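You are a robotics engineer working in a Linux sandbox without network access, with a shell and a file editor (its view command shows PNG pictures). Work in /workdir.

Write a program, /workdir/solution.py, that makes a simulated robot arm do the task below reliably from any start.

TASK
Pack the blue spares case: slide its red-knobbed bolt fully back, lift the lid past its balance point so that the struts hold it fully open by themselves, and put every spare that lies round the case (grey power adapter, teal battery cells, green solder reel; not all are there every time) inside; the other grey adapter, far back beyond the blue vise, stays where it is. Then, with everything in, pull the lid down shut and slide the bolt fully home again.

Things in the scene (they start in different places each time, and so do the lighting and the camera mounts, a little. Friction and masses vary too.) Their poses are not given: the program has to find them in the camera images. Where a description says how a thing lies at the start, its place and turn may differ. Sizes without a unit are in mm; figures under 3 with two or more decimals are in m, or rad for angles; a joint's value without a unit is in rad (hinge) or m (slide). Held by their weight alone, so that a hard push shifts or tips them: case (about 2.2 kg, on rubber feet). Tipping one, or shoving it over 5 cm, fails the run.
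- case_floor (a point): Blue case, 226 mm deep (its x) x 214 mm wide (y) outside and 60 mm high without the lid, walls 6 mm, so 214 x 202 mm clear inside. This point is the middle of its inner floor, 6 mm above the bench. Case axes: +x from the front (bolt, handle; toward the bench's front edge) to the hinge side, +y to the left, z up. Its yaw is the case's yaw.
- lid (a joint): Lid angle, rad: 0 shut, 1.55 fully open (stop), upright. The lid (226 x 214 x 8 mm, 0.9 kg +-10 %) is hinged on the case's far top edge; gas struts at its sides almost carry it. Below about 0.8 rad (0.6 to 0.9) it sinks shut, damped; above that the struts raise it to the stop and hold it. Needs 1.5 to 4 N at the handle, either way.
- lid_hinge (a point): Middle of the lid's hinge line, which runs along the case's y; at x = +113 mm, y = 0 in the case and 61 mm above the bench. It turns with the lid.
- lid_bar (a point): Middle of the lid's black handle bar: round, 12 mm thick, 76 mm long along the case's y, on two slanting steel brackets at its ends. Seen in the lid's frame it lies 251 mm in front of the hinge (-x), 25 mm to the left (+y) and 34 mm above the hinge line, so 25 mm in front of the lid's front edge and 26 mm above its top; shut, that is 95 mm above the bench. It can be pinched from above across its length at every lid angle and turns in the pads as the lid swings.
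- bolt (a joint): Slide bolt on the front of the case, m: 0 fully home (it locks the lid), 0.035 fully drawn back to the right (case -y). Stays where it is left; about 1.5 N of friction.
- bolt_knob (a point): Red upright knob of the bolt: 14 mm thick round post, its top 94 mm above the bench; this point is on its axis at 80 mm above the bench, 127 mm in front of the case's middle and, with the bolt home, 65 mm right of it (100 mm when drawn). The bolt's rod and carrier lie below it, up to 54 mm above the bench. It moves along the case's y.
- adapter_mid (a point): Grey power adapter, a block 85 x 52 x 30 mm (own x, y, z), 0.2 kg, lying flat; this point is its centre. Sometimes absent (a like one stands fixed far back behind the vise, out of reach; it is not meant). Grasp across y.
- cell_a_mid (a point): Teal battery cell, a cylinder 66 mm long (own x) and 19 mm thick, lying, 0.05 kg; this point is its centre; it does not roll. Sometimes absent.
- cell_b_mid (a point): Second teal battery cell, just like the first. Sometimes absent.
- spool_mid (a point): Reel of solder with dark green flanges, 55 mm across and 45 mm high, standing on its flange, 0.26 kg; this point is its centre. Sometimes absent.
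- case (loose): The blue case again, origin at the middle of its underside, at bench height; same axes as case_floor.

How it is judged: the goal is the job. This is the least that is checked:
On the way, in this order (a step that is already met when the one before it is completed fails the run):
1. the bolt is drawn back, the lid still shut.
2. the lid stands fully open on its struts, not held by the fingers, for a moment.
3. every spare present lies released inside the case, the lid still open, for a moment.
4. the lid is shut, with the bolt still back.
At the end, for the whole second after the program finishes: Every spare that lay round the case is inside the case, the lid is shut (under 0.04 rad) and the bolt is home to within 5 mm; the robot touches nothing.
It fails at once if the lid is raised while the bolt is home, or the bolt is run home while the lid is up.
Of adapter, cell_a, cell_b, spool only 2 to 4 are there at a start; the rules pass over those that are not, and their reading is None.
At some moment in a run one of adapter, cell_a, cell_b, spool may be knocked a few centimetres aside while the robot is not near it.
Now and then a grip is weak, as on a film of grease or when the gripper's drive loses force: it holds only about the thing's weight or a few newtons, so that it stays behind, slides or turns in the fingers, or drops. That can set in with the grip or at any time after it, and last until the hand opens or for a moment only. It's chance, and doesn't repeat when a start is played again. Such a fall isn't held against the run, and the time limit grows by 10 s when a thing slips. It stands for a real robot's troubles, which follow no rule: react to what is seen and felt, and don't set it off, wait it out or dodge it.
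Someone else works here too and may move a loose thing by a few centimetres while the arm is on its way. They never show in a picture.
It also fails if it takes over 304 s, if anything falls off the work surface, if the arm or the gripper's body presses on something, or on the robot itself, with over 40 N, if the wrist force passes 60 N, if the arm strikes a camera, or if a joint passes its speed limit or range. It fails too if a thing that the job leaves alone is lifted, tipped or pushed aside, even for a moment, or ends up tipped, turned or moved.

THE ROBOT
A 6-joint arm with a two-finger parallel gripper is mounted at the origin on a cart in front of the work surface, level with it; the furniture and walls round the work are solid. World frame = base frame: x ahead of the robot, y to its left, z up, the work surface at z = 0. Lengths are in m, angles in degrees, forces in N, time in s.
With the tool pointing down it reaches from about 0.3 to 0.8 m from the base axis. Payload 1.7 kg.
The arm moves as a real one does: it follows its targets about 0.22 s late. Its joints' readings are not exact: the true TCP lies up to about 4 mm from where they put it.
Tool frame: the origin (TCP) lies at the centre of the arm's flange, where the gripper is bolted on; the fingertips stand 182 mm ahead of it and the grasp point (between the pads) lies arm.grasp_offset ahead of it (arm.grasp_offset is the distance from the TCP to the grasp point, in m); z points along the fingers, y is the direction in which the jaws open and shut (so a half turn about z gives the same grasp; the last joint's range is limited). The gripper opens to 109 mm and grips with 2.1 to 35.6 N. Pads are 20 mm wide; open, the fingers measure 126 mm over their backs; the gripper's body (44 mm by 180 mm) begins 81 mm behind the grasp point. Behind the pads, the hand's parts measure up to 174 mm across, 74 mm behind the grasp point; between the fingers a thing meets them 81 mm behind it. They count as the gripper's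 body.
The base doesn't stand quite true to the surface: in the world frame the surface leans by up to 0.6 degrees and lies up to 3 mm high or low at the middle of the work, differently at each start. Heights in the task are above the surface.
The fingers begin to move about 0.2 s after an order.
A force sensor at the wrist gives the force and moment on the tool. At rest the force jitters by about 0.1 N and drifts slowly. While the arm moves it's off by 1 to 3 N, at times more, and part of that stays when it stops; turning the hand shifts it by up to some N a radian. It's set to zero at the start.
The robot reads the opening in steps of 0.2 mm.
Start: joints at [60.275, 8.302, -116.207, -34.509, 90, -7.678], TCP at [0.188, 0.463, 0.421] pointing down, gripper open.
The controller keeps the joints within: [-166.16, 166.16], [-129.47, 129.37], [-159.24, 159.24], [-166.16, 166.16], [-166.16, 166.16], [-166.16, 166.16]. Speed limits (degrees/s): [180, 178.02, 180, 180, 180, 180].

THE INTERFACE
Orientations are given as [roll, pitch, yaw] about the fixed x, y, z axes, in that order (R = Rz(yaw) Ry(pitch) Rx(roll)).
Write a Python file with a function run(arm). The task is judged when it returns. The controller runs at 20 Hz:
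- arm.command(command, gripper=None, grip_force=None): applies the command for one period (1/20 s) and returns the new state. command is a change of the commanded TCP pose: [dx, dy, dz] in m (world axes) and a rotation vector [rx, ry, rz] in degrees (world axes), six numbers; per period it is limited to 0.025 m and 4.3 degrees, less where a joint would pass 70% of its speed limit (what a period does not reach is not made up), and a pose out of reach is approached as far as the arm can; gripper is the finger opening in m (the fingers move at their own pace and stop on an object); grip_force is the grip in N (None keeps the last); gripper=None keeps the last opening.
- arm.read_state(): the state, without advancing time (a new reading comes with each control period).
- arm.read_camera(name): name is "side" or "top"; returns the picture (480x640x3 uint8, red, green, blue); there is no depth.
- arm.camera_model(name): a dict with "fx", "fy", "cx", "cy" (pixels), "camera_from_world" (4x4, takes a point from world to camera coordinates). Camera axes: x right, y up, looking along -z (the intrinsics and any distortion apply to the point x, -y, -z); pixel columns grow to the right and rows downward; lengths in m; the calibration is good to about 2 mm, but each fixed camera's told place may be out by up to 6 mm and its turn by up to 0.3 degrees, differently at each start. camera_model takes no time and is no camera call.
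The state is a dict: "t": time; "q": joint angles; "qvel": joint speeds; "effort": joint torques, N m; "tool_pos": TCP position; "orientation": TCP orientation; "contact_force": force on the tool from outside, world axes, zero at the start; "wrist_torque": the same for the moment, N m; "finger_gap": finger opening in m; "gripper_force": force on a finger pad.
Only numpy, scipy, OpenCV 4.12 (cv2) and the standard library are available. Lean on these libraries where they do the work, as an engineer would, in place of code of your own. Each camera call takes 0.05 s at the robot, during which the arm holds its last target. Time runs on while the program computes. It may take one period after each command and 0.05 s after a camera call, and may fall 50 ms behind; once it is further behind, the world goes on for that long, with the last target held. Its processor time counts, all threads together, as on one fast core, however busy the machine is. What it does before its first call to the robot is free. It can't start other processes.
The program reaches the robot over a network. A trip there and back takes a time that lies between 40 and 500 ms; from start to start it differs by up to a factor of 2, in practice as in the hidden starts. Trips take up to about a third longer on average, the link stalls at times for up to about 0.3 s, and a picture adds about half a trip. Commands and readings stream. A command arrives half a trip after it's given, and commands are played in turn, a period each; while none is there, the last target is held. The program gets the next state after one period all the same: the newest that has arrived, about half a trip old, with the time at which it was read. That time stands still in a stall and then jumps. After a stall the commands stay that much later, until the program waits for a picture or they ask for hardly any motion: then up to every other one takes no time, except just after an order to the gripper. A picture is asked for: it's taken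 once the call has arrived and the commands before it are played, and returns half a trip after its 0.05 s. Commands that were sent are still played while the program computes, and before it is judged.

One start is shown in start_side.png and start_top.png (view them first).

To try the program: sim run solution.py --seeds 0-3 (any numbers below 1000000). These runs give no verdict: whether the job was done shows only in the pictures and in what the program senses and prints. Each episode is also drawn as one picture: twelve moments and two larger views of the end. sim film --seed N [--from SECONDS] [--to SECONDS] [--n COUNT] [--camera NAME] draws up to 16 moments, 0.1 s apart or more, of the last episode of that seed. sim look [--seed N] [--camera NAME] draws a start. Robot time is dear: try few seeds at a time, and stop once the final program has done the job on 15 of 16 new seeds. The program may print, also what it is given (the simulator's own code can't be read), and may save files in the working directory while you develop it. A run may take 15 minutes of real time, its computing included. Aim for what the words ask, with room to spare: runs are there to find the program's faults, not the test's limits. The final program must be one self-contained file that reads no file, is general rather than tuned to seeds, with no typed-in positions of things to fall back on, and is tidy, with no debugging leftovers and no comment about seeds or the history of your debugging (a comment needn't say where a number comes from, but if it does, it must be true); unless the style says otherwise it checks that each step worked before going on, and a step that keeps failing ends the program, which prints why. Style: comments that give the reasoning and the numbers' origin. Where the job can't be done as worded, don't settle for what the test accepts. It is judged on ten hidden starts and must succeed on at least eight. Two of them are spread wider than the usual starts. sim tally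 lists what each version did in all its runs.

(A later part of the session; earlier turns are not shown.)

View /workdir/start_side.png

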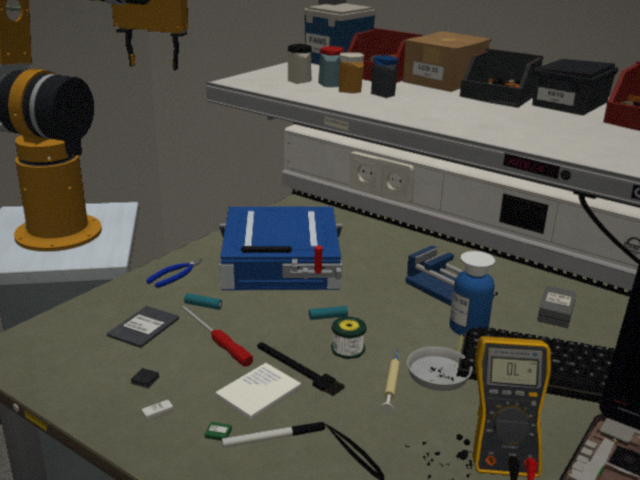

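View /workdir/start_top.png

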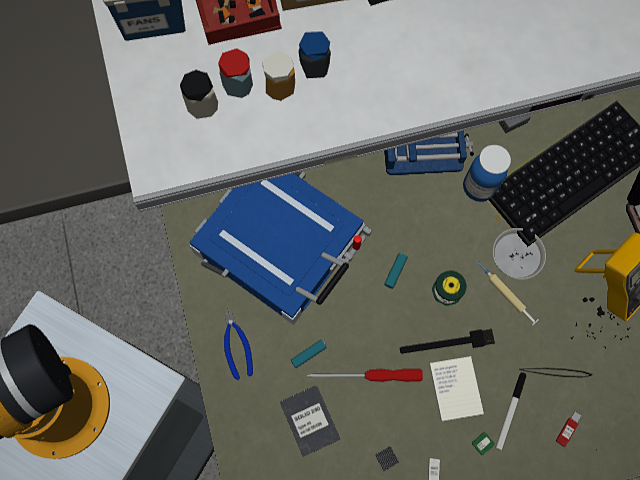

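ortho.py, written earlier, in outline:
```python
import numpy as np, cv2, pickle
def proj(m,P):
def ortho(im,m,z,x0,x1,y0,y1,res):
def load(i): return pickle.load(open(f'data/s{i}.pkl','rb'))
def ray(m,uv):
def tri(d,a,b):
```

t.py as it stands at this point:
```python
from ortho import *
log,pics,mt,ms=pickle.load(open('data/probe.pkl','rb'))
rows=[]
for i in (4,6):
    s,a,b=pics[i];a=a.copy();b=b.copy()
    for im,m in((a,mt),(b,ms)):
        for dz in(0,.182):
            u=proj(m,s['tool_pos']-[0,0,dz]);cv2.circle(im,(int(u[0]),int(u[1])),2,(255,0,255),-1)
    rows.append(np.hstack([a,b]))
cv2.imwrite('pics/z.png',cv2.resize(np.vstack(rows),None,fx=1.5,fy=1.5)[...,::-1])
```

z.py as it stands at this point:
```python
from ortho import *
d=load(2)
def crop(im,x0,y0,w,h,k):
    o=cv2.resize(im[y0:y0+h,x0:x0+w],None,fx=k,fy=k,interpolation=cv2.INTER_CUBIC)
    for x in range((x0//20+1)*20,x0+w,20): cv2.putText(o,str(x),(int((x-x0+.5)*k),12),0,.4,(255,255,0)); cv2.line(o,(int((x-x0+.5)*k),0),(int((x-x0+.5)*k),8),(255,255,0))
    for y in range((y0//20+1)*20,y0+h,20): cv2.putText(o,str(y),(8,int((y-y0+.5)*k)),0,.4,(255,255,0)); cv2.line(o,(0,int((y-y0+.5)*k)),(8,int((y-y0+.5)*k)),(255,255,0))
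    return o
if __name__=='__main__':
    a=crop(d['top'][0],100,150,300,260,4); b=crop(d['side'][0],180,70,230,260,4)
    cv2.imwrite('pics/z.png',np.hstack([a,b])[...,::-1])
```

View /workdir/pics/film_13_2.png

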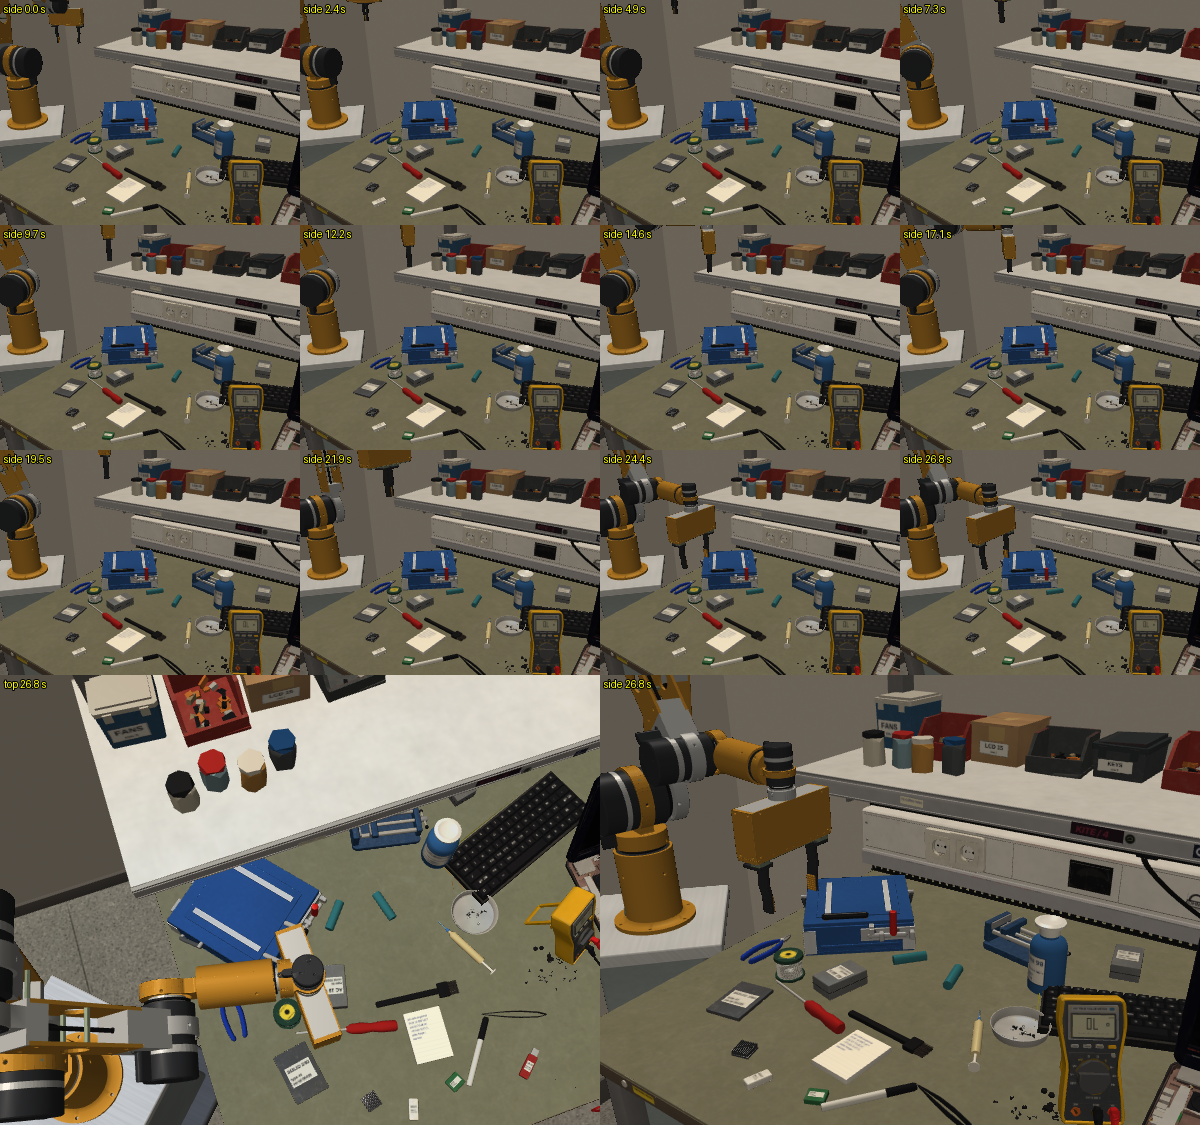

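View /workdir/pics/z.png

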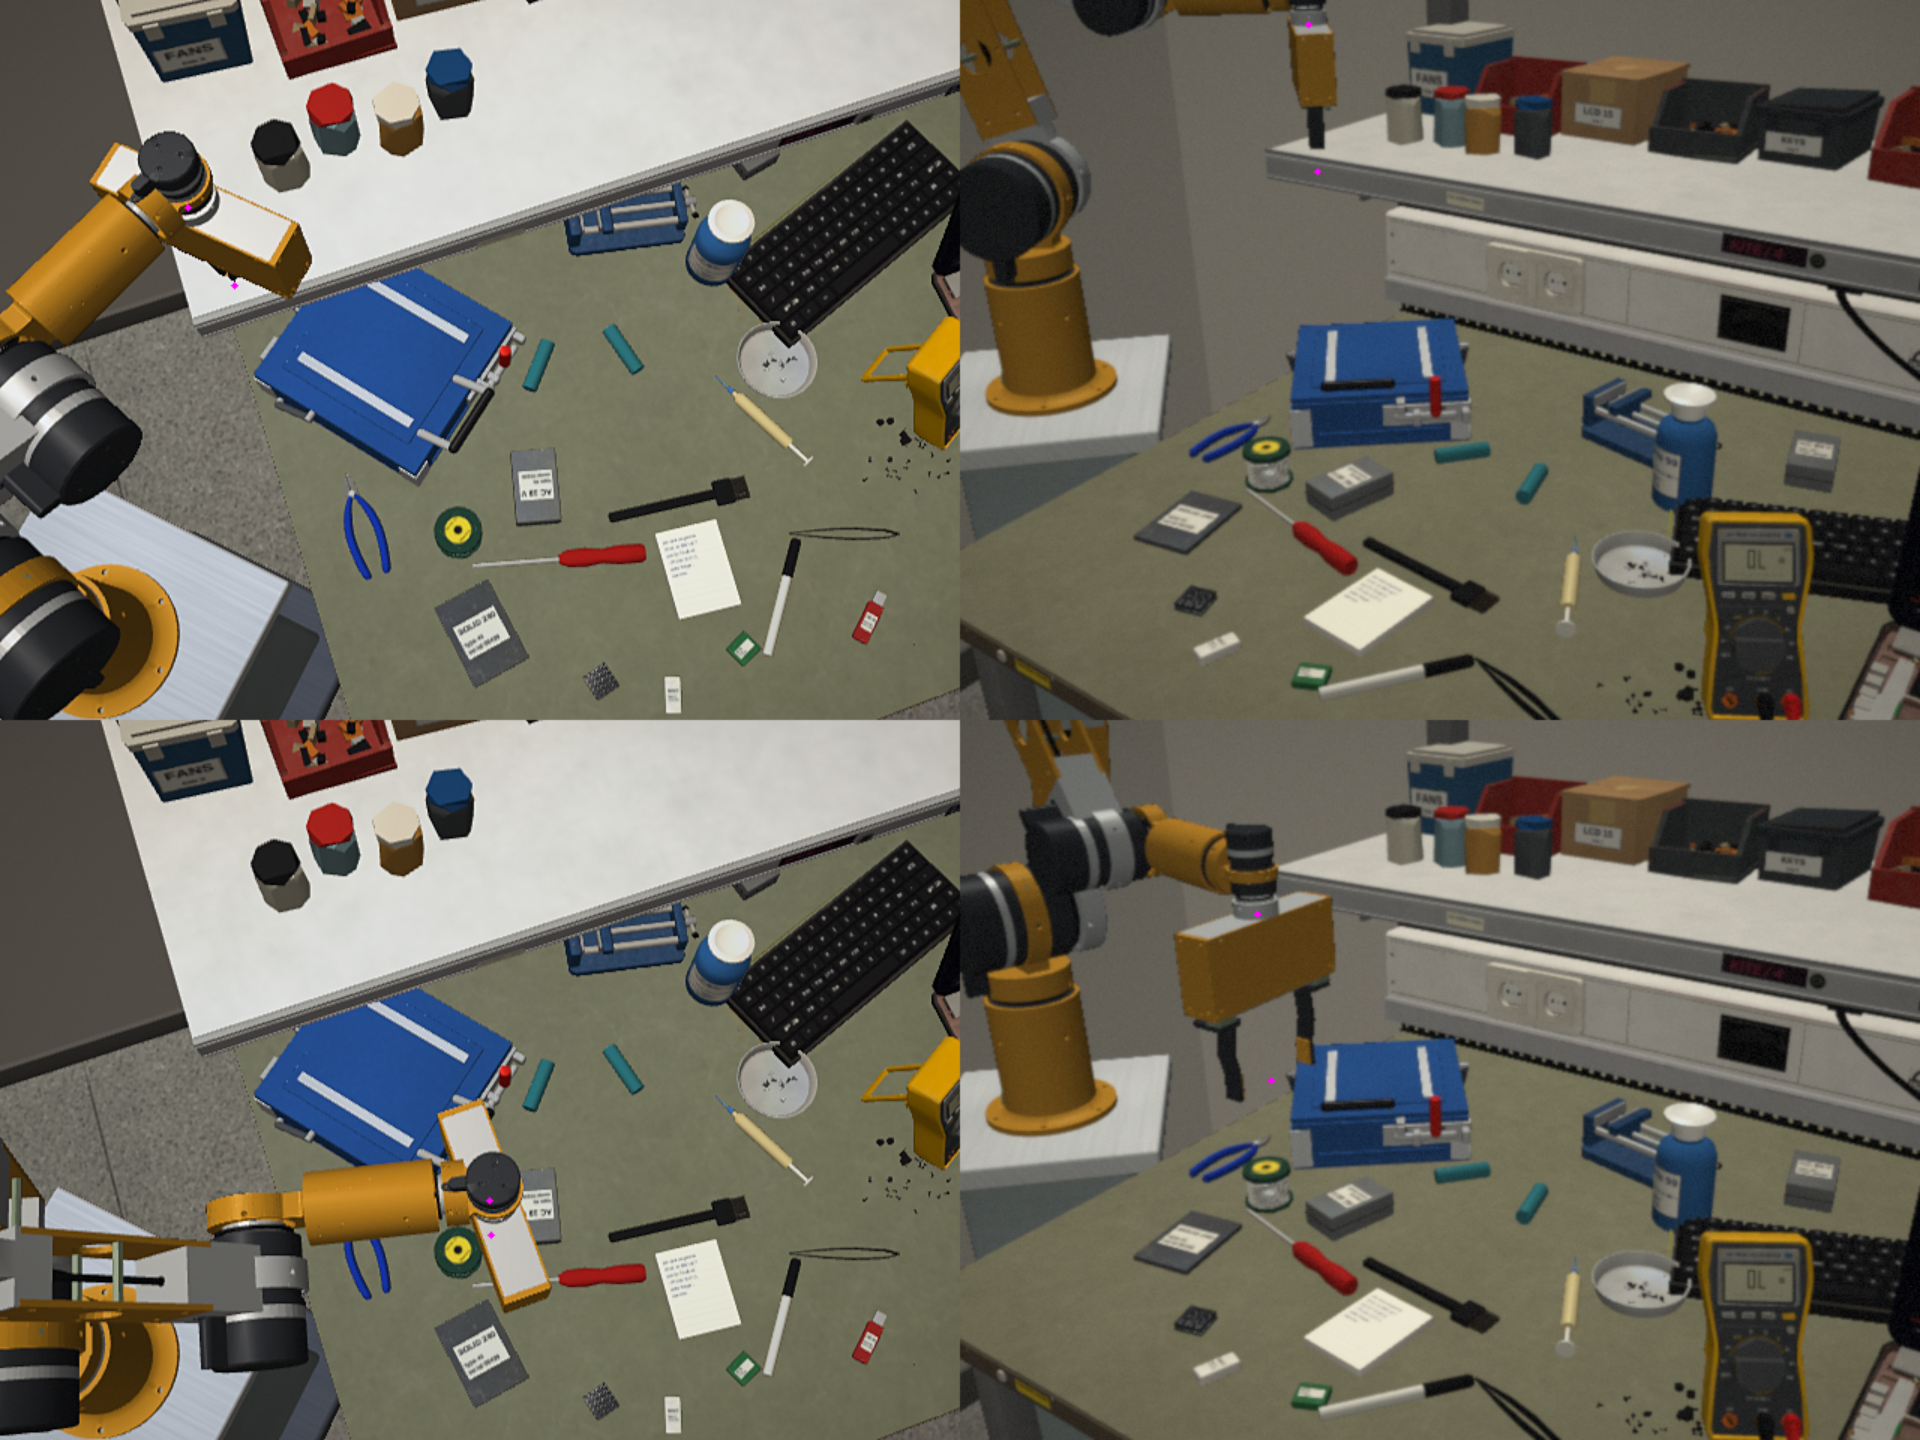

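```bash
cd /workdir; cat > t.py <<'E'
from ortho import *
np.set_printoptions(precision=2,suppress=True,linewidth=200)
def bench(im,m):
    o=ortho(im,m,0,.25,.65,-.6,-.25,.004).reshape(-1,3);return np.median(o,0)
for i in range(12):
    d=load(i);print(i,[bench(d[c][0],d[c+'_m']) for c in('top','side')],[np.std(d[c][0].astype(float)-d[c][1])/1.41 for c in('top','side')])
d=load(2)
pts={'top':dict(lid=(240,240),wall=(240,298),cell=(358,243),ad=(355,305),ad2=(357,342),label=(356,326),spool=(292,355),yel=(309,356),knob=(336,239),knobt=(336,233),bar=(314,280),stripe=(235,259),shelf=(200,150),lip=(200,201),floor=(150,320),ssd=(310,407),plier=(229,355),bench=(420,300),bench2=(420,190),corner=(280,318),screw=(400,370),sd=(503,432)),
'side':dict(lid=(280,235),wall=(260,282),cell=(335,301),cell2=(381,321),ad=(248,320),ads=(268,331),ads2=(238,332),spool=(192,300),wire=(205,313),knob=(316,263),bar=(265,256),corner=(226,285),duct=(330,180),bench=(360,360),bench2=(380,250),wallbg=(200,180),ssd=(135,356),hand=(145,35))}
for c in pts:
    im=cv2.blur(d[c][0].astype(np.float32),(2,2));b=bench(d[c][0],d[c+'_m'])
    for n,(x,y) in pts[c].items():
        v=im[y,x];l=np.log((v+4)/(b+4));print(c,n,v,'rg %.2f bg %.2f L %.2f'%(l[0]-l[1],l[2]-l[1],l[1]))
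rows=[]
for i in (2,6,10):
  d=load(i);r=[]
  for c in('top','side'):
    im=cv2.GaussianBlur(d[c][0].astype(np.float32),(0,0),.7);l=np.log((im+4)/(bench(d[c][0],d[c+'_m'])+4))
    r+=[np.clip(128+250*np.dstack([l[...,0]-l[...,1],l[...,1]*0,l[...,2]-l[...,1]]),0,255)]
  rows.append(np.hstack(r))
cv2.imwrite('pics/z.png',np.vstack(rows).astype(np.uint8)[...,::-1])
E
python3 t.py
```

View /workdir/pics/z.png

```text
0 [array([115., 110.,  86.]), array([102.,  99.,  77.])] [np.float64(0.6931842421614234), np.float64(2.2560053321765343)]
1 [array([111., 112.,  83.]), array([101.,  95.,  71.])] [np.float64(0.7030056153870575), np.float64(2.1803110199394142)]
2 [array([114., 114.,  92.]), array([111., 108.,  84.])] [np.float64(0.707618913671012), np.float64(2.157883010914009)]
3 [array([116., 111.,  89.]), array([102.,  98.,  76.])] [np.float64(0.6960689815682978), np.float64(2.3321705083029567)]
4 [array([100., 102.,  86.]), array([105., 106.,  89.])] [np.float64(0.7241651055796934), np.float64(2.0415865742278747)]
5 [array([ 97., 100.,  87.]), array([96., 98., 85.])] [np.float64(0.7250457012973316), np.float64(2.3049431332026153)]
6 [array([ 99., 100.,  85.]), array([92., 93., 76.])] [np.float64(0.696651727941265), np.float64(2.3577246367557776)]
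7 [array([105., 105.,  88.]), array([108., 108.,  90.])] [np.float64(0.7179917913004913), np.float64(2.0691386516646344)]
8 [array([105., 108.,  88.]), array([104., 107.,  81.])] [np.float64(0.7213630871835066), np.float64(2.123073246934246)]
9 [array([ 99., 100.,  85.]), array([108., 110.,  91.])] [np.float64(0.7186454095858239), np.float64(2.0066386267865512)]
10 [array([122., 119.,  92.]), array([97., 92., 69.])] [np.float64(0.6717794180335882), np.float64(2.02159431000934)]
11 [array([108., 106.,  84.]), array([95., 91., 72.])] [np.float64(0.7230020844513773), np.float64(2.0801578741086595)]
top lid [ 36.25  77.5  146.5 ] rg -0.71 bg 0.82 L -0.37
top wall [ 7.75 24.   48.25] rg -0.87 bg 0.83 L -1.44
top cell [ 41.75 110.25 121.25] rg -0.92 bg 0.30 L -0.03
top ad [103.75 106.75 107.25] rg -0.03 bg 0.21 L -0.06
top ad2 [103.5  106.25 106.5 ] rg -0.03 bg 0.21 L -0.07
top label [199.5  200.75 190.25] rg -0.01 bg 0.15 L 0.55
top spool [31.25 58.75 48.  ] rg -0.58 bg 0.02 L -0.63
top yel [222.75 199.5   47.5 ] rg 0.11 bg -1.17 L 0.54
top knob [67.75  7.5   5.  ] rg 1.83 bg -0.04 L -2.33
top knobt [213.25  37.    28.75] rg 1.67 bg -0.02 L -1.06
top bar [46.75 46.   45.25] rg 0.01 bg 0.19 L -0.86
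top stripe [189.5  196.25 206.25] rg -0.03 bg 0.26 L 0.53
top shelf [216.5 217.5 214. ] rg -0.00 bg 0.19 L 0.63
top lip [63.   60.5  59.25] rg 0.04 bg 0.19 L -0.60
top floor [109.75 107.    98.25] rg 0.02 bg 0.12 L -0.06
top ssd [68.  69.5 71.5] rg -0.02 bg 0.23 L -0.47
top plier [117.5 115.5  84.5] rg 0.02 bg -0.09 L 0.01
top bench [114.75 115.5   92.5 ] rg -0.01 bg -0.01 L 0.01
top bench2 [115.   115.5   92.75] rg -0.00 bg -0.00 L 0.01
top corner [63.25 62.25 59.25] rg 0.01 bg 0.16 L -0.58
top screw [157.    26.25  22.5 ] rg 1.67 bg 0.07 L -1.36
top sd [45.75 90.5  53.25] rg -0.64 bg -0.29 L -0.22
side lid [ 37.75  73.   126.  ] rg -0.64 bg 0.76 L -0.37
side wall [23.25 43.25 71.25] rg -0.58 bg 0.71 L -0.86
side cell [31.5  75.75 77.75] rg -0.84 bg 0.27 L -0.34
side cell2 [ 44.   101.25 105.  ] rg -0.81 bg 0.28 L -0.06
side ad [111.5 112.  106. ] rg -0.03 bg 0.19 L 0.04
side ads [49.   48.75 47.  ] rg -0.02 bg 0.21 L -0.75
side ads2 [50.25 50.75 48.5 ] rg -0.04 bg 0.20 L -0.72
side spool [35.25 59.25 46.5 ] rg -0.50 bg 0.02 L -0.57
side wire [126.5  125.75 117.75] rg -0.02 bg 0.18 L 0.15
side knob [100.75  17.5   16.25] rg 1.56 bg 0.18 L -1.65
side bar [25.5  27.25 26.75] rg -0.08 bg 0.23 L -1.28
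side corner [108.75 109.   105.75] rg -0.03 bg 0.21 L 0.01
side duct [125.25 122.25 112.5 ] rg -0.00 bg 0.16 L 0.12
side bench [110.75 108.    83.75] rg -0.00 bg -0.00 L 0.00
side bench2 [113.25 109.75  85.75] rg 0.00 bg 0.00 L 0.02
side wallbg [108.25 103.5   94.75] rg 0.02 bg 0.16 L -0.04
side ssd [73.25 74.5  72.75] rg -0.04 bg 0.22 L -0.36
side hand [93.5  66.75 19.25] rg 0.29 bg -0.87 L -0.46
```

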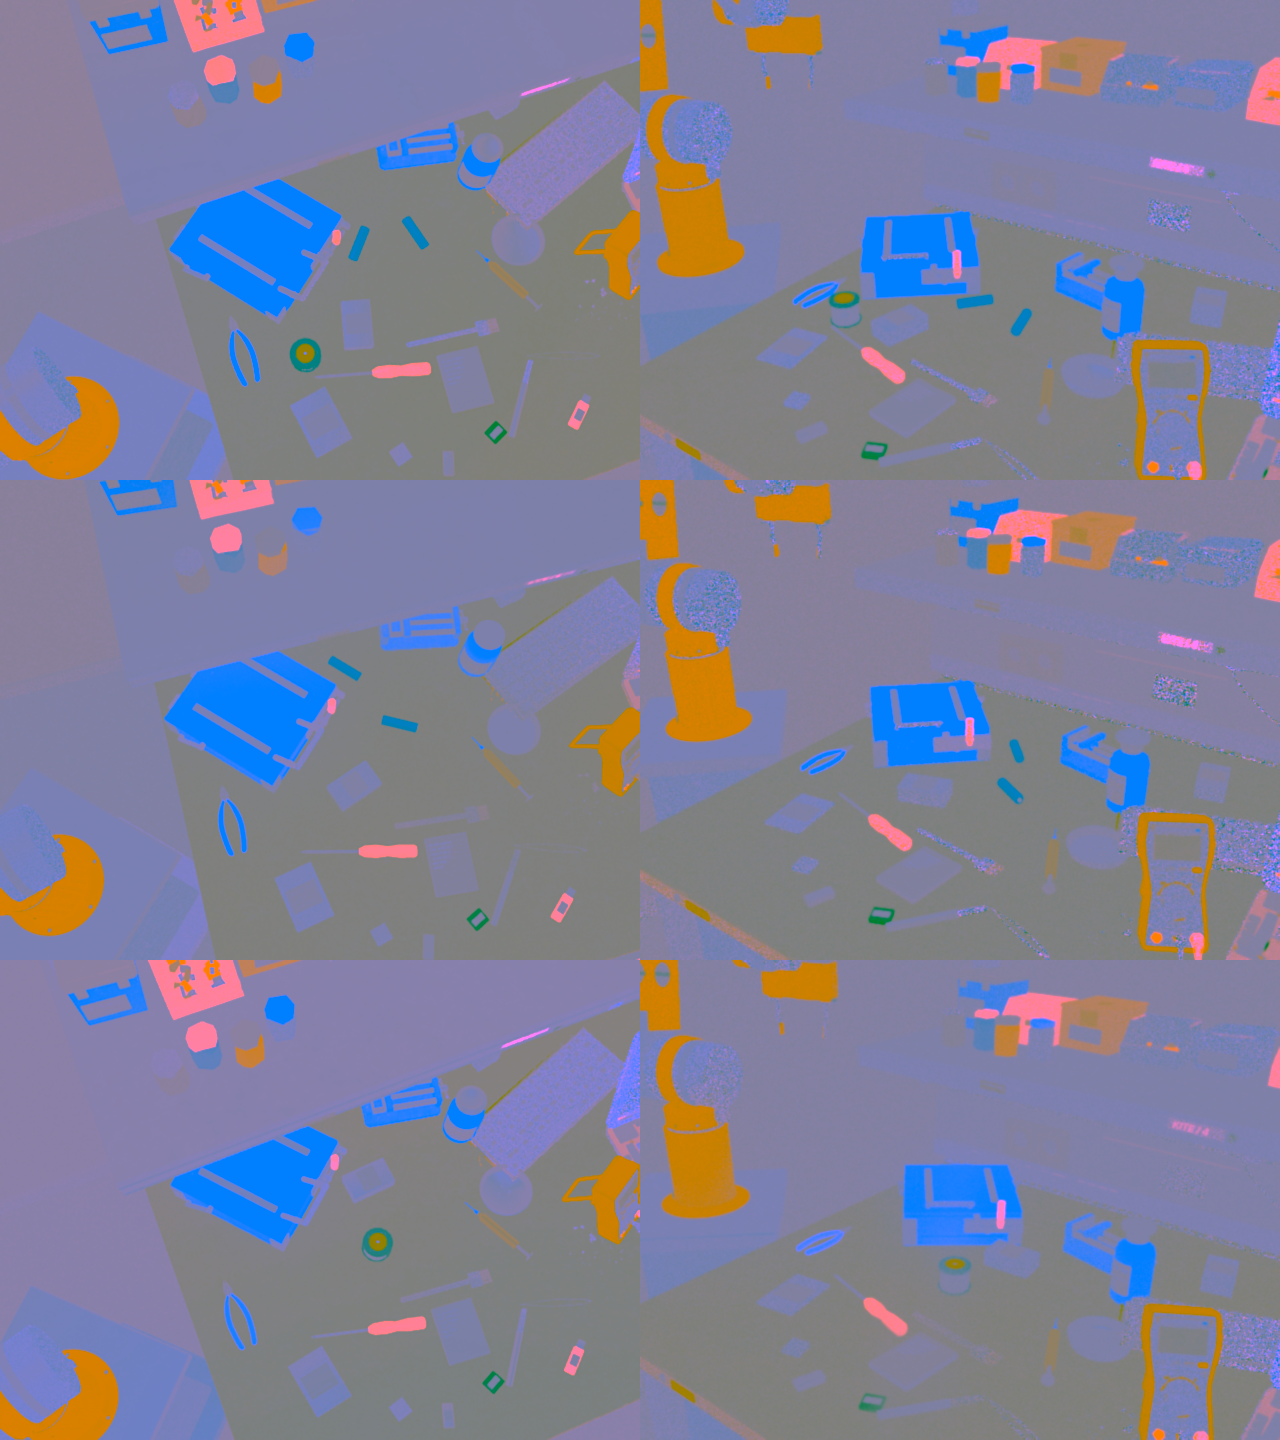

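```bash
cd /workdir; cat > p1.py <<'E'
import cv2
import numpy as np
from scipy.optimize import minimize
from scipy.spatial.transform import Rotation

cv2.setNumThreads(1)  # the processor time of all threads is charged to the robot's clock

UP = np.array([0.0, 0.0, 1.0])
REACH = (0.2, 0.85)  # ring round the base in which things are looked for, m


def rot(axis, angle):
    return Rotation.from_euler(axis, angle).as_matrix()


def box(x, y, z):
    """Corners of the box that spans the three given intervals."""
    return np.array([[a, b, c] for a in x for b in y for c in z], float)


def cylinder(radius, z, centre=(0.0, 0.0)):
    """Points on both rims of an upright cylinder."""
    t = np.linspace(0, 2 * np.pi, 20, endpoint=False)
    return np.array([[centre[0] + radius * np.cos(a), centre[1] + radius * np.sin(a), h]
                     for h in z for a in t])


def lying(radius, length):
    """Points on both rims of a cylinder that lies along x on the plane z = 0."""
    return cylinder(radius, (-length / 2, length / 2))[:, ::-1] + radius * UP


def place(points, pose):
    """Take points from a thing's own frame to the world; pose = (x, y, z, yaw)."""
    c, s = np.cos(pose[3]), np.sin(pose[3])
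    return np.asarray(points, float) @ np.array([[c, s, 0], [-s, c, 0], [0, 0, 1]]) + pose[:3]


def local(points, pose):
    """The inverse of place()."""
    return place(np.asarray(points, float) - pose[:3], np.array([0, 0, 0, -pose[3]]))


class Camera:
    def __init__(self, model):
        self.focal = np.array([model["fx"], -model["fy"]])
        self.centre = np.array([model["cx"], model["cy"]], float)
        pose = np.array(model["camera_from_world"], float)
        self.rotation, self.offset = pose[:3, :3], pose[:3, 3]

    def project(self, points):
        c = points @ self.rotation.T + self.offset
        return (self.centre + self.focal * c[..., :2] / -c[..., 2:]).astype(np.float32)

    def onto_plane(self, pixels, z):
        """Where the rays through the pixels meet the level plane at height z."""
        xy = (np.asarray(pixels, float) - self.centre) / self.focal
        rays = np.concatenate([xy, -np.ones_like(xy[..., :1])], -1) @ self.rotation
        eye = -self.offset @ self.rotation
        return eye + rays * ((z - eye[2]) / rays[..., 2:])


def sample(image, pixels):
    pixels = np.asarray(pixels, np.float32)
    return cv2.remap(image, pixels.reshape(-1, pixels.shape[-2], 2), None,
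                     cv2.INTER_LINEAR).reshape(pixels.shape[:-1])


class View:
    def __init__(self, camera, picture, bench_colour):
        self.camera = camera
        image = cv2.GaussianBlur(picture.astype(np.float32), (0, 0), 0.7)
        image /= (bench_colour * [1.0, 1.0, 1.21]).astype(np.float32)
        r, g, b = cv2.split(image)
        chroma, hue = cv2.cartToPolar(r - g, b - g, angleInDegrees=True)
        self.chroma,self.hue,self.g=chroma,hue,g

def bench_colour(camera, picture):
    v,u=np.mgrid[0:480:4,0:640:4]
    p=camera.onto_plane(np.stack([u,v],-1),0)
    r=np.hypot(p[...,0],p[...,1])
    px=picture[v,u][(r>.3)&(r<.8)].astype(float)
    ok=(px[:,2]<.93*px[:,1])&(px[:,2]>.65*px[:,1])&(abs(px[:,0]/(px[:,1]+1)-1)<.15)
    return np.median(px[ok],0)
E
cat > t.py <<'E'
from ortho import *
from p1 import *
rows=[]
for i in range(12):
  d=load(i);r=[]
  for c in('top','side'):
    cam=Camera(d[c+'_m']);b=bench_colour(cam,d[c][0]);v=View(cam,d[c][0],b);print(b,end=' ')
    o=cv2.cvtColor(np.dstack([v.hue,np.ones_like(v.hue),np.clip(v.chroma*4,0,1)]),cv2.COLOR_HSV2RGB)*255
    r.append(o[130:440,130:560] if c=='top' else o[130:440,130:560])
  rows.append(np.hstack(r));print()
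cv2.imwrite('pics/z.png',np.vstack([np.hstack([rows[a],rows[b]]) for a,b in((0,1),(5,6),(8,9),(10,11))]).astype(np.uint8)[...,::-1])
log,pics,mt,ms=pickle.load(open('data/probe.pkl','rb'))
from z import crop
s,a,b=pics[6]
cv2.imwrite('pics/z2.png',np.hstack([crop(a,240,240,180,180,6),crop(b,120,90,180,180,6)])[...,::-1])
print(s)
E
python3 t.py
```

View /workdir/pics/z.png

View /workdir/pics/z2.png

```text
[113. 108.  85.] [99. 96. 76.] 
[111. 111.  83.] [101.  94.  71.] 
[111. 112.  90.] [109. 105.  83.] 
[115. 110.  88.] [99. 95. 74.] 
[ 98. 100.  84.] [102. 103.  86.] 
[95. 98. 85.] [93. 95. 82.] 
[98. 99. 84.] [89. 90. 74.] 
[103. 103.  86.] [104. 105.  88.] 
[104. 107.  88.] [100. 103.  78.] 
[97. 98. 84.] [105. 106.  88.] 
[120. 118.  93.] [97. 92. 69.] 
[107. 104.  83.] [95. 91. 71.] 
{'t': 25.0417, 'q': array([ -57.72335893,   12.06631649, -130.49000014,  -52.67625282,
         90.00111922,  -12.72137384]), 'qvel': array([-0.01854909, -0.02635928,  0.01692358, -0.13232272,  0.05056518,
        0.0750068 ]), 'effort': array([-5.36080046, -8.15582069,  6.35367495, -5.75604064,  0.09546287,
        0.61718478]), 'tool_pos': array([ 0.30005565, -0.34993899,  0.35088379]), 'orientation': array([ 1.79974681e+02, -1.17238523e-01, -4.50019580e+01]), 'contact_force': array([-0.18695109, -0.0880944 ,  0.1676978 ]), 'wrist_torque': array([ 0.00476162, -0.01023734,  0.00755295]), 'gripper_force': 0.0, 'finger_gap': 0.099897}
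```

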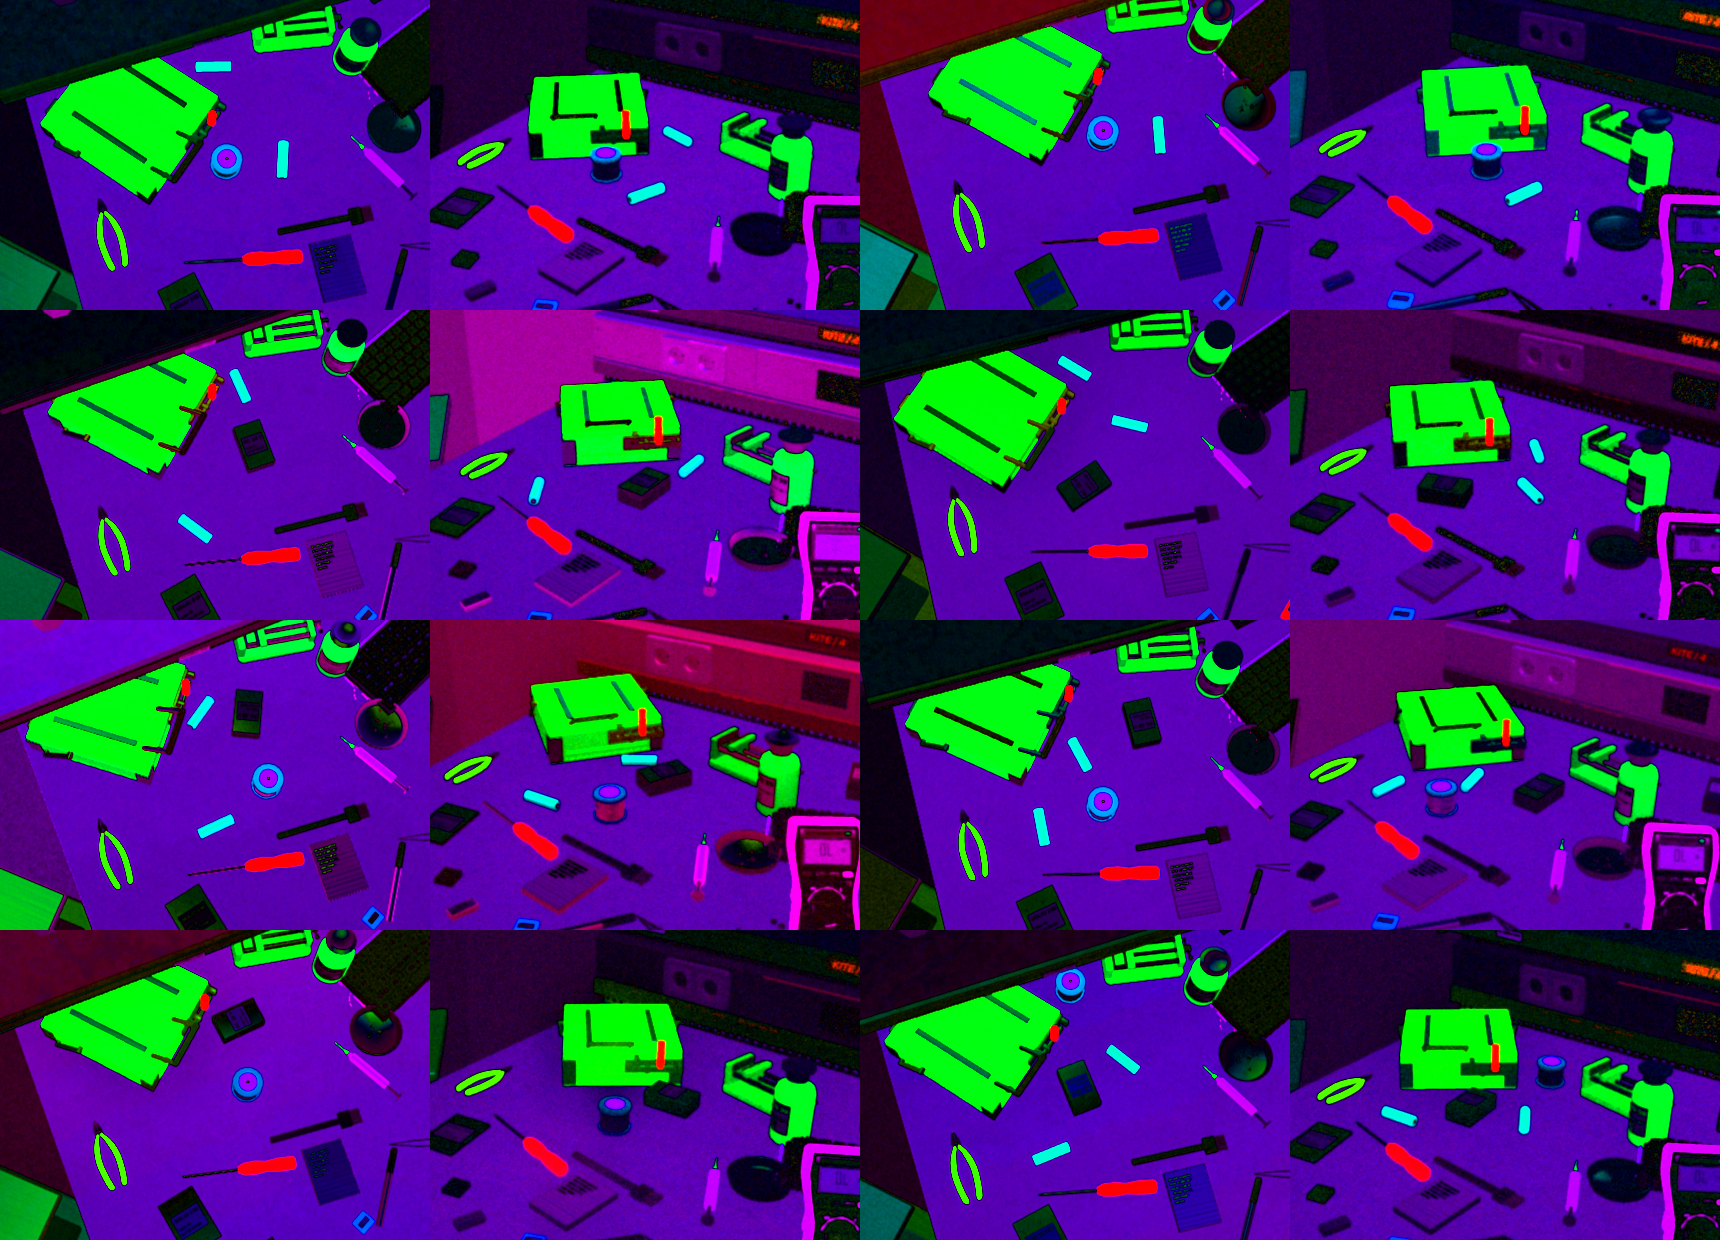

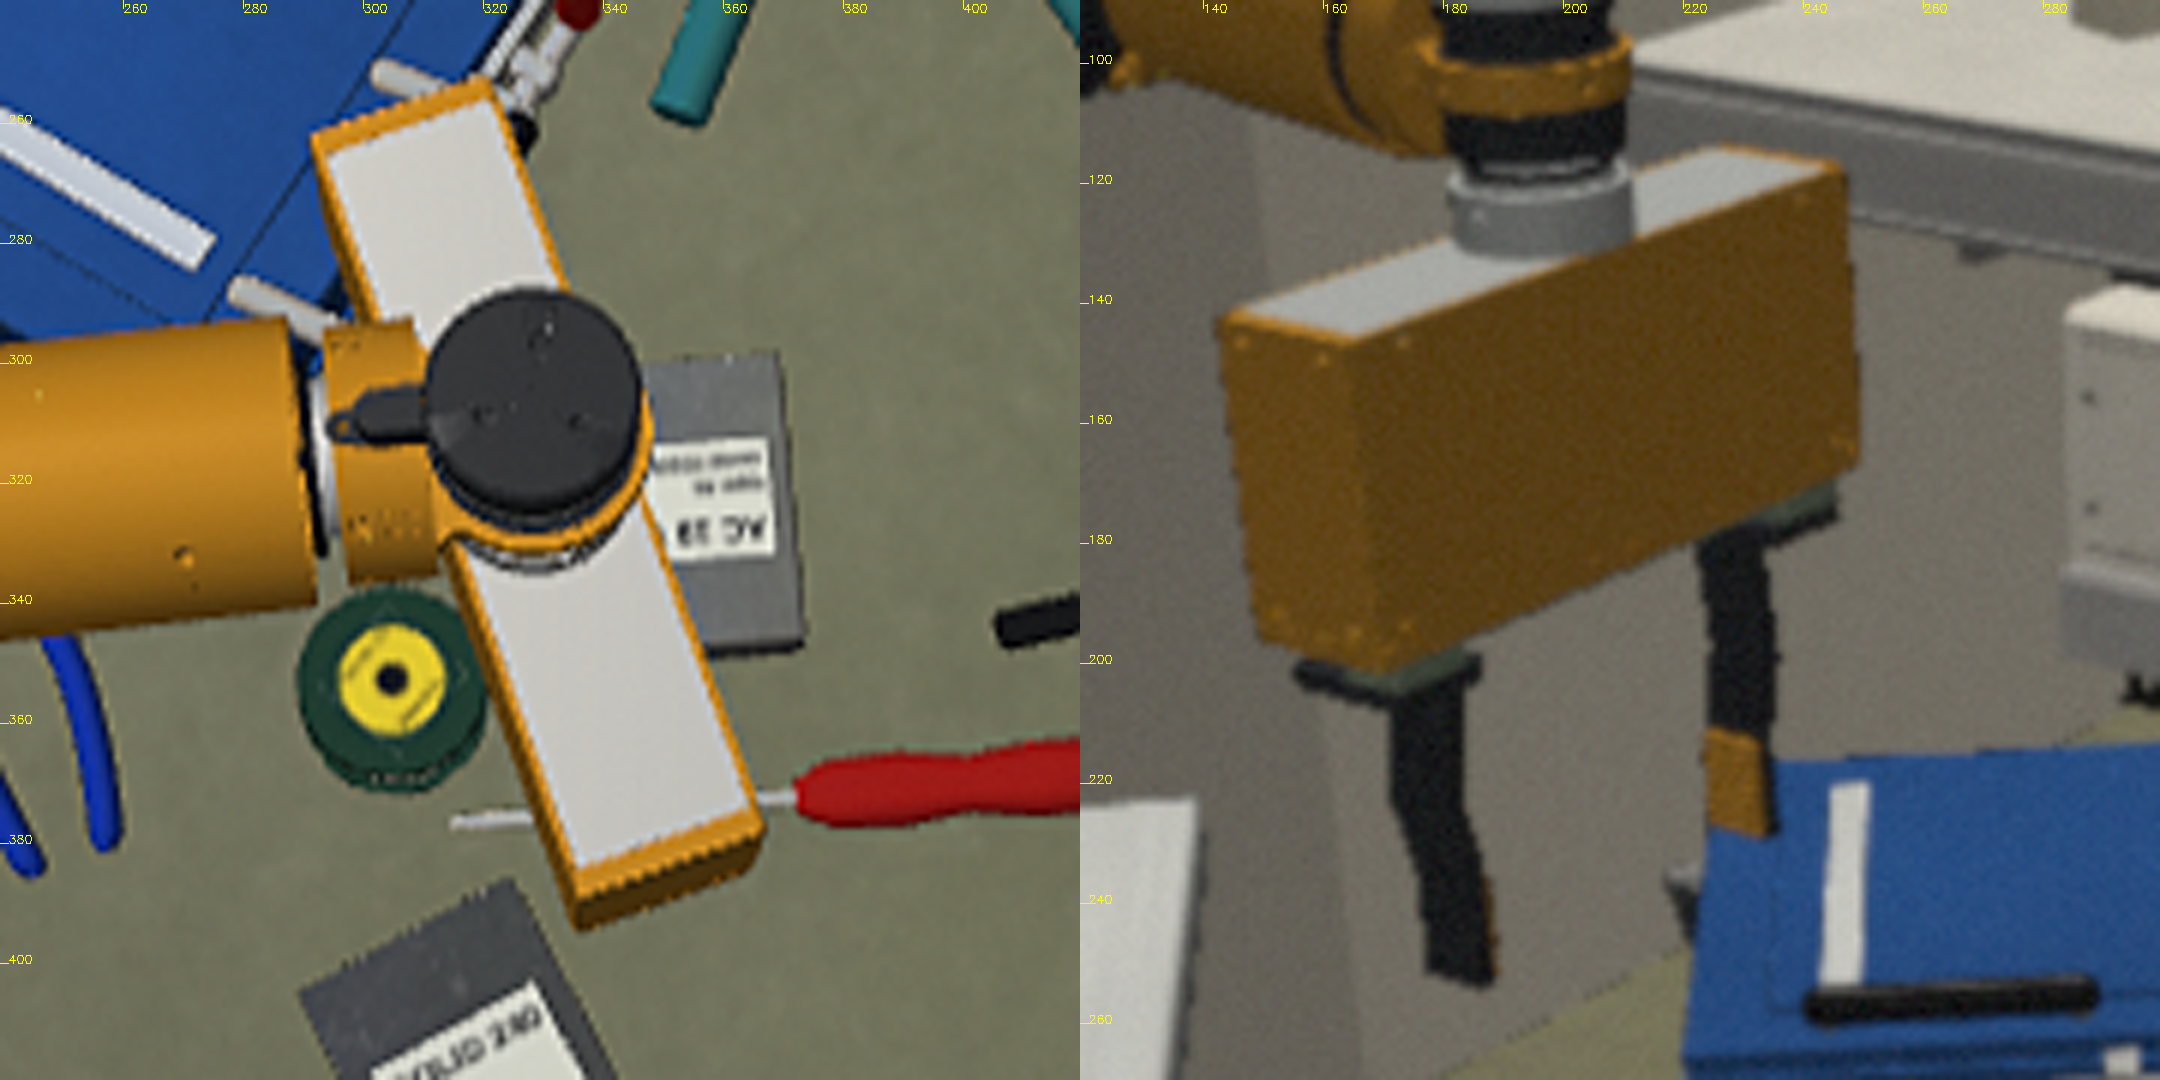

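```bash
cd /workdir; cat > t.py <<'E'
from ortho import *
np.set_printoptions(precision=4,suppress=True,linewidth=200)
log,pics,mt,ms=pickle.load(open('data/probe.pkl','rb'))
q=np.radians([s['q'] for c,s in log]);P=np.array([s['tool_pos'] for c,s in log])
r=P[:,0]*np.cos(q[:,0])+P[:,1]*np.sin(q[:,0]);l=-P[:,0]*np.sin(q[:,0])+P[:,1]*np.cos(q[:,0]);print('lat',l.mean(),l.std())
a=q[:,1];b=q[:,1]-q[:,2];c=b+q[:,3]
A=np.vstack([np.c_[np.sin(a),np.sin(b),np.sin(c),0*a],np.c_[np.cos(a),np.cos(b),np.cos(c),1+0*a]]);x=np.linalg.lstsq(A,np.r_[r,P[:,2]],rcond=None);print(x[0],x[1])
L1,L2,L3,H=x[0]
rows=[]
for i in (0,2,4,6):
    s,A,B=pics[i];Q=np.radians(s['q']);u=np.array([np.cos(Q[0]),np.sin(Q[0]),0]);n=np.array([-u[1],u[0],0]);up=np.array([0,0,1.])
    W=s['tool_pos']+up*.045;J4=W-u*L3;b=Q[1]-Q[2];E=J4-L2*(np.sin(b)*u+np.cos(b)*up)
    if i in(4,6):
      r=[]
      for im,m in((A,mt),(B,ms)):
        k=2;im=cv2.resize(im,None,fx=k,fy=k,interpolation=cv2.INTER_CUBIC)
        for p in [W,J4,E]+[J4+n*t for t in(.03,-.03,-.06,-.09,-.12)]+[W-u*.1+n*.03,W-u*.1-n*.03,W-u*.1+up*.03,W-u*.1-up*.03,J4-up*.04,J4-u*.04]:
            uv=(proj(m,p)+.5)*k;cv2.circle(im,(int(uv[0]),int(uv[1])),3,(0,255,255),-1)
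        r.append(im[200:,:900] if m is mt else im[:760,:900])
      rows.append(np.hstack(r))
cv2.imwrite('pics/z.png',np.vstack(rows)[...,::-1])
# lag
C=np.array([c for c,s in log]);print([(k,np.abs(C[:-k]-P[k:]).mean().round(4)) for k in range(3,14)])
F=np.array([s['contact_force'] for c,s in log]);print(np.abs(F).max(0))
G=np.array([s['finger_gap'] for c,s in log]);print(G[20:70])
E
python3 t.py
```

View /workdir/pics/z.png

```text
lat 0.06682766650877575 6.70017573416125e-06
[0.3607 0.2909 0.2038 0.2286] [0.]
[(3, np.float64(0.0059)), (4, np.float64(0.0047)), (5, np.float64(0.0034)), (6, np.float64(0.0024)), (7, np.float64(0.002)), (8, np.float64(0.0018)), (9, np.float64(0.0024)), (10, np.float64(0.0034)), (11, np.float64(0.0047)), (12, np.float64(0.0059)), (13, np.float64(0.0072))]
[3.2714 2.7128 2.508 ]
[0.1088 0.1088 0.1088 0.1088 0.1088 0.1069 0.1014 0.0944 0.0867 0.079  0.0711 0.0633 0.0554 0.0475 0.0396 0.0319 0.0241 0.0162 0.0083 0.0034 0.0011 0.0004 0.0004 0.0004 0.0004 0.0004 0.0004 0.0004
 0.0004 0.0004 0.0004 0.0004 0.0004 0.0004 0.0004 0.0004 0.0004 0.0004 0.0004 0.0004 0.0004 0.0004 0.0004 0.0004 0.0004 0.0004 0.0004 0.0004 0.0004 0.0004]
```

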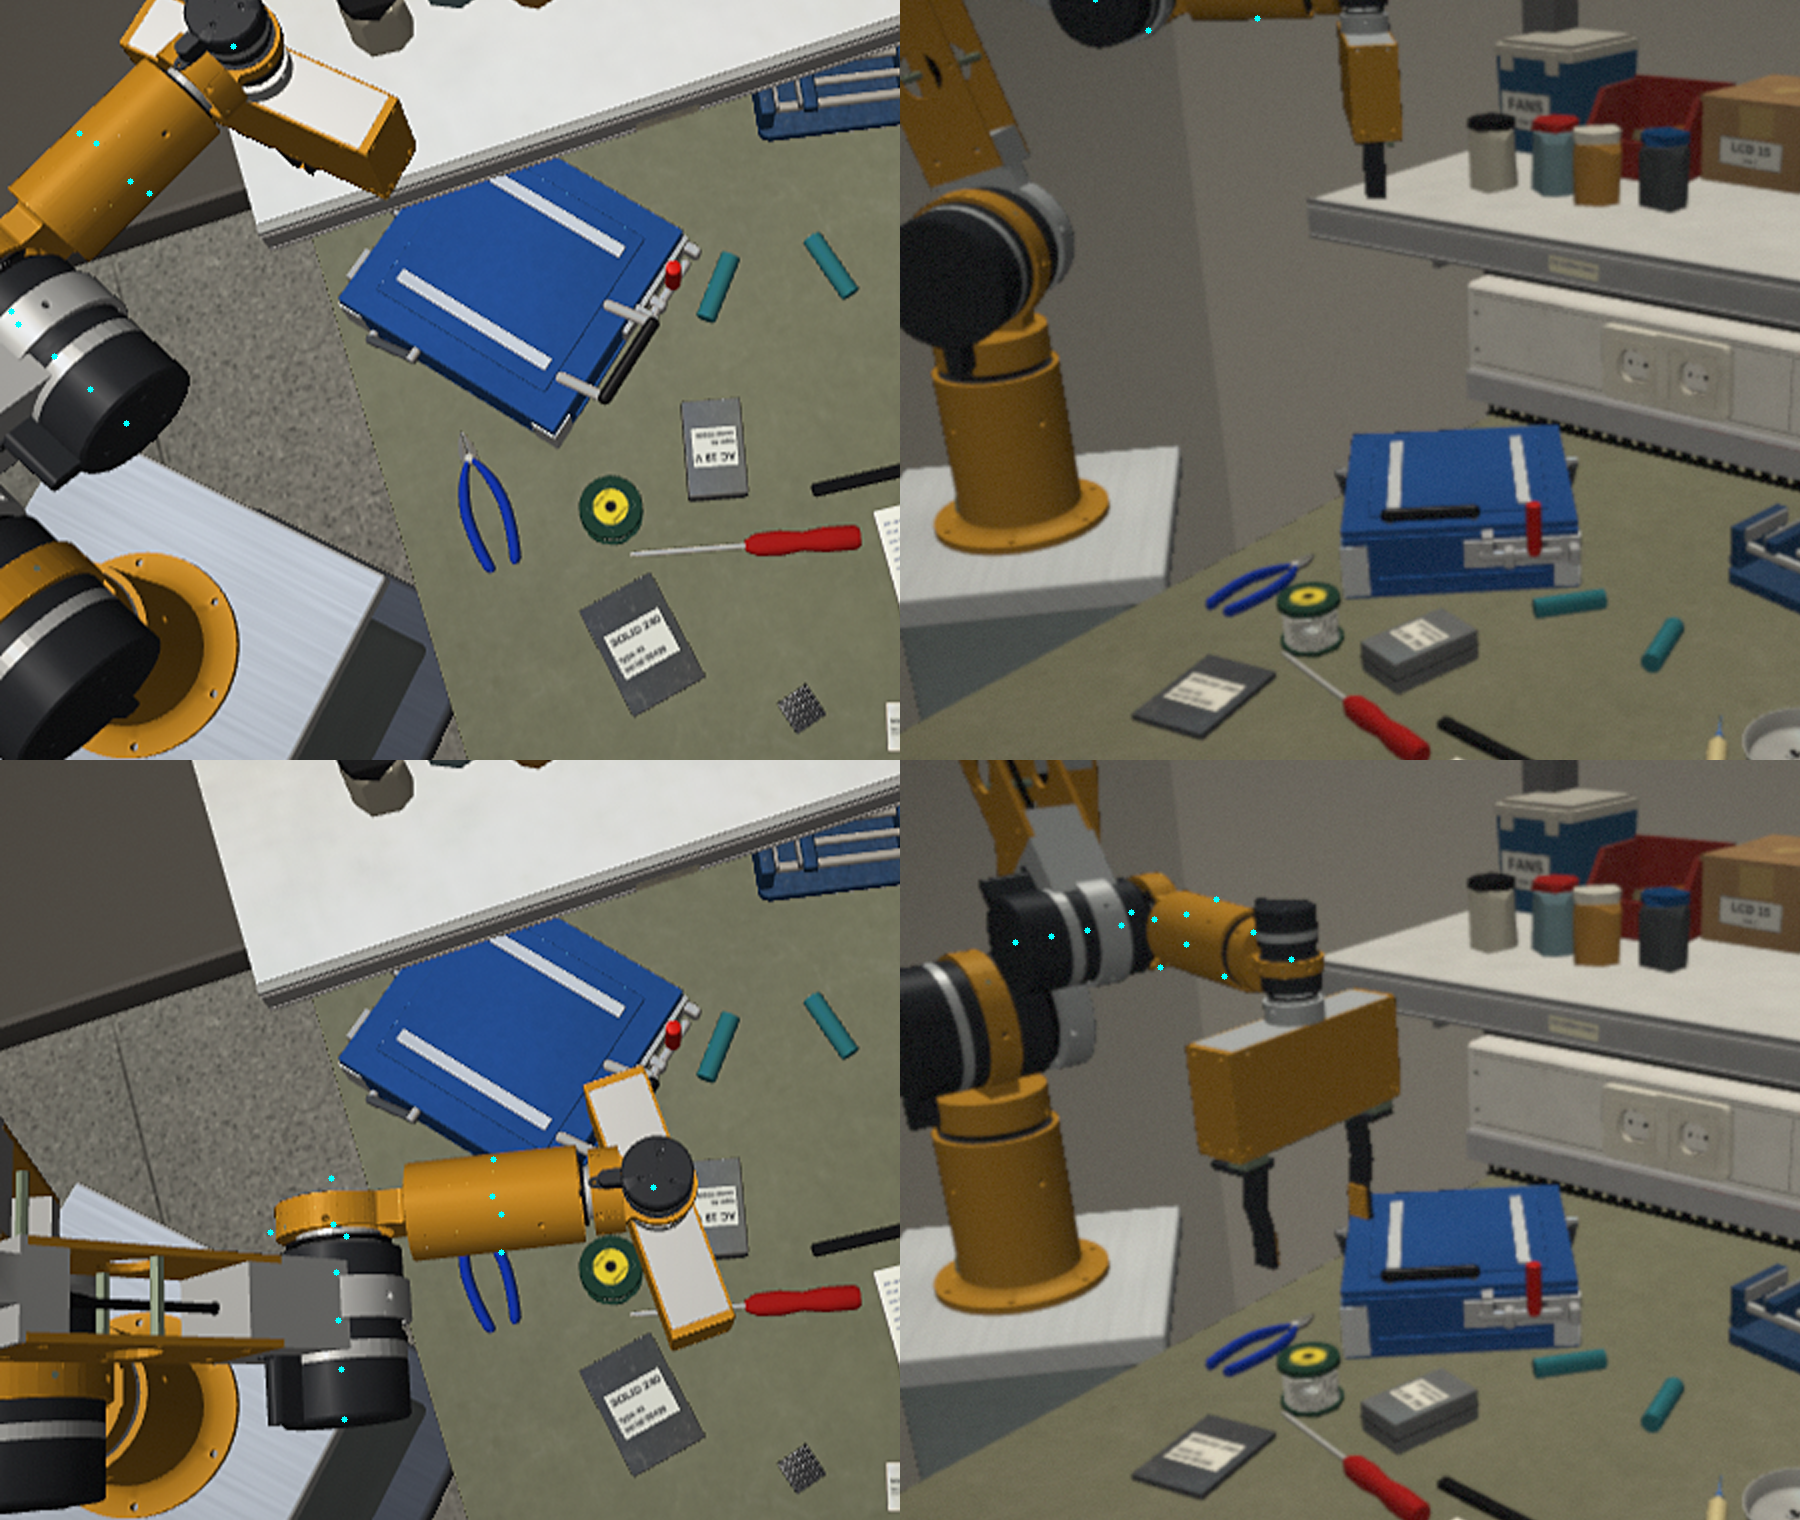

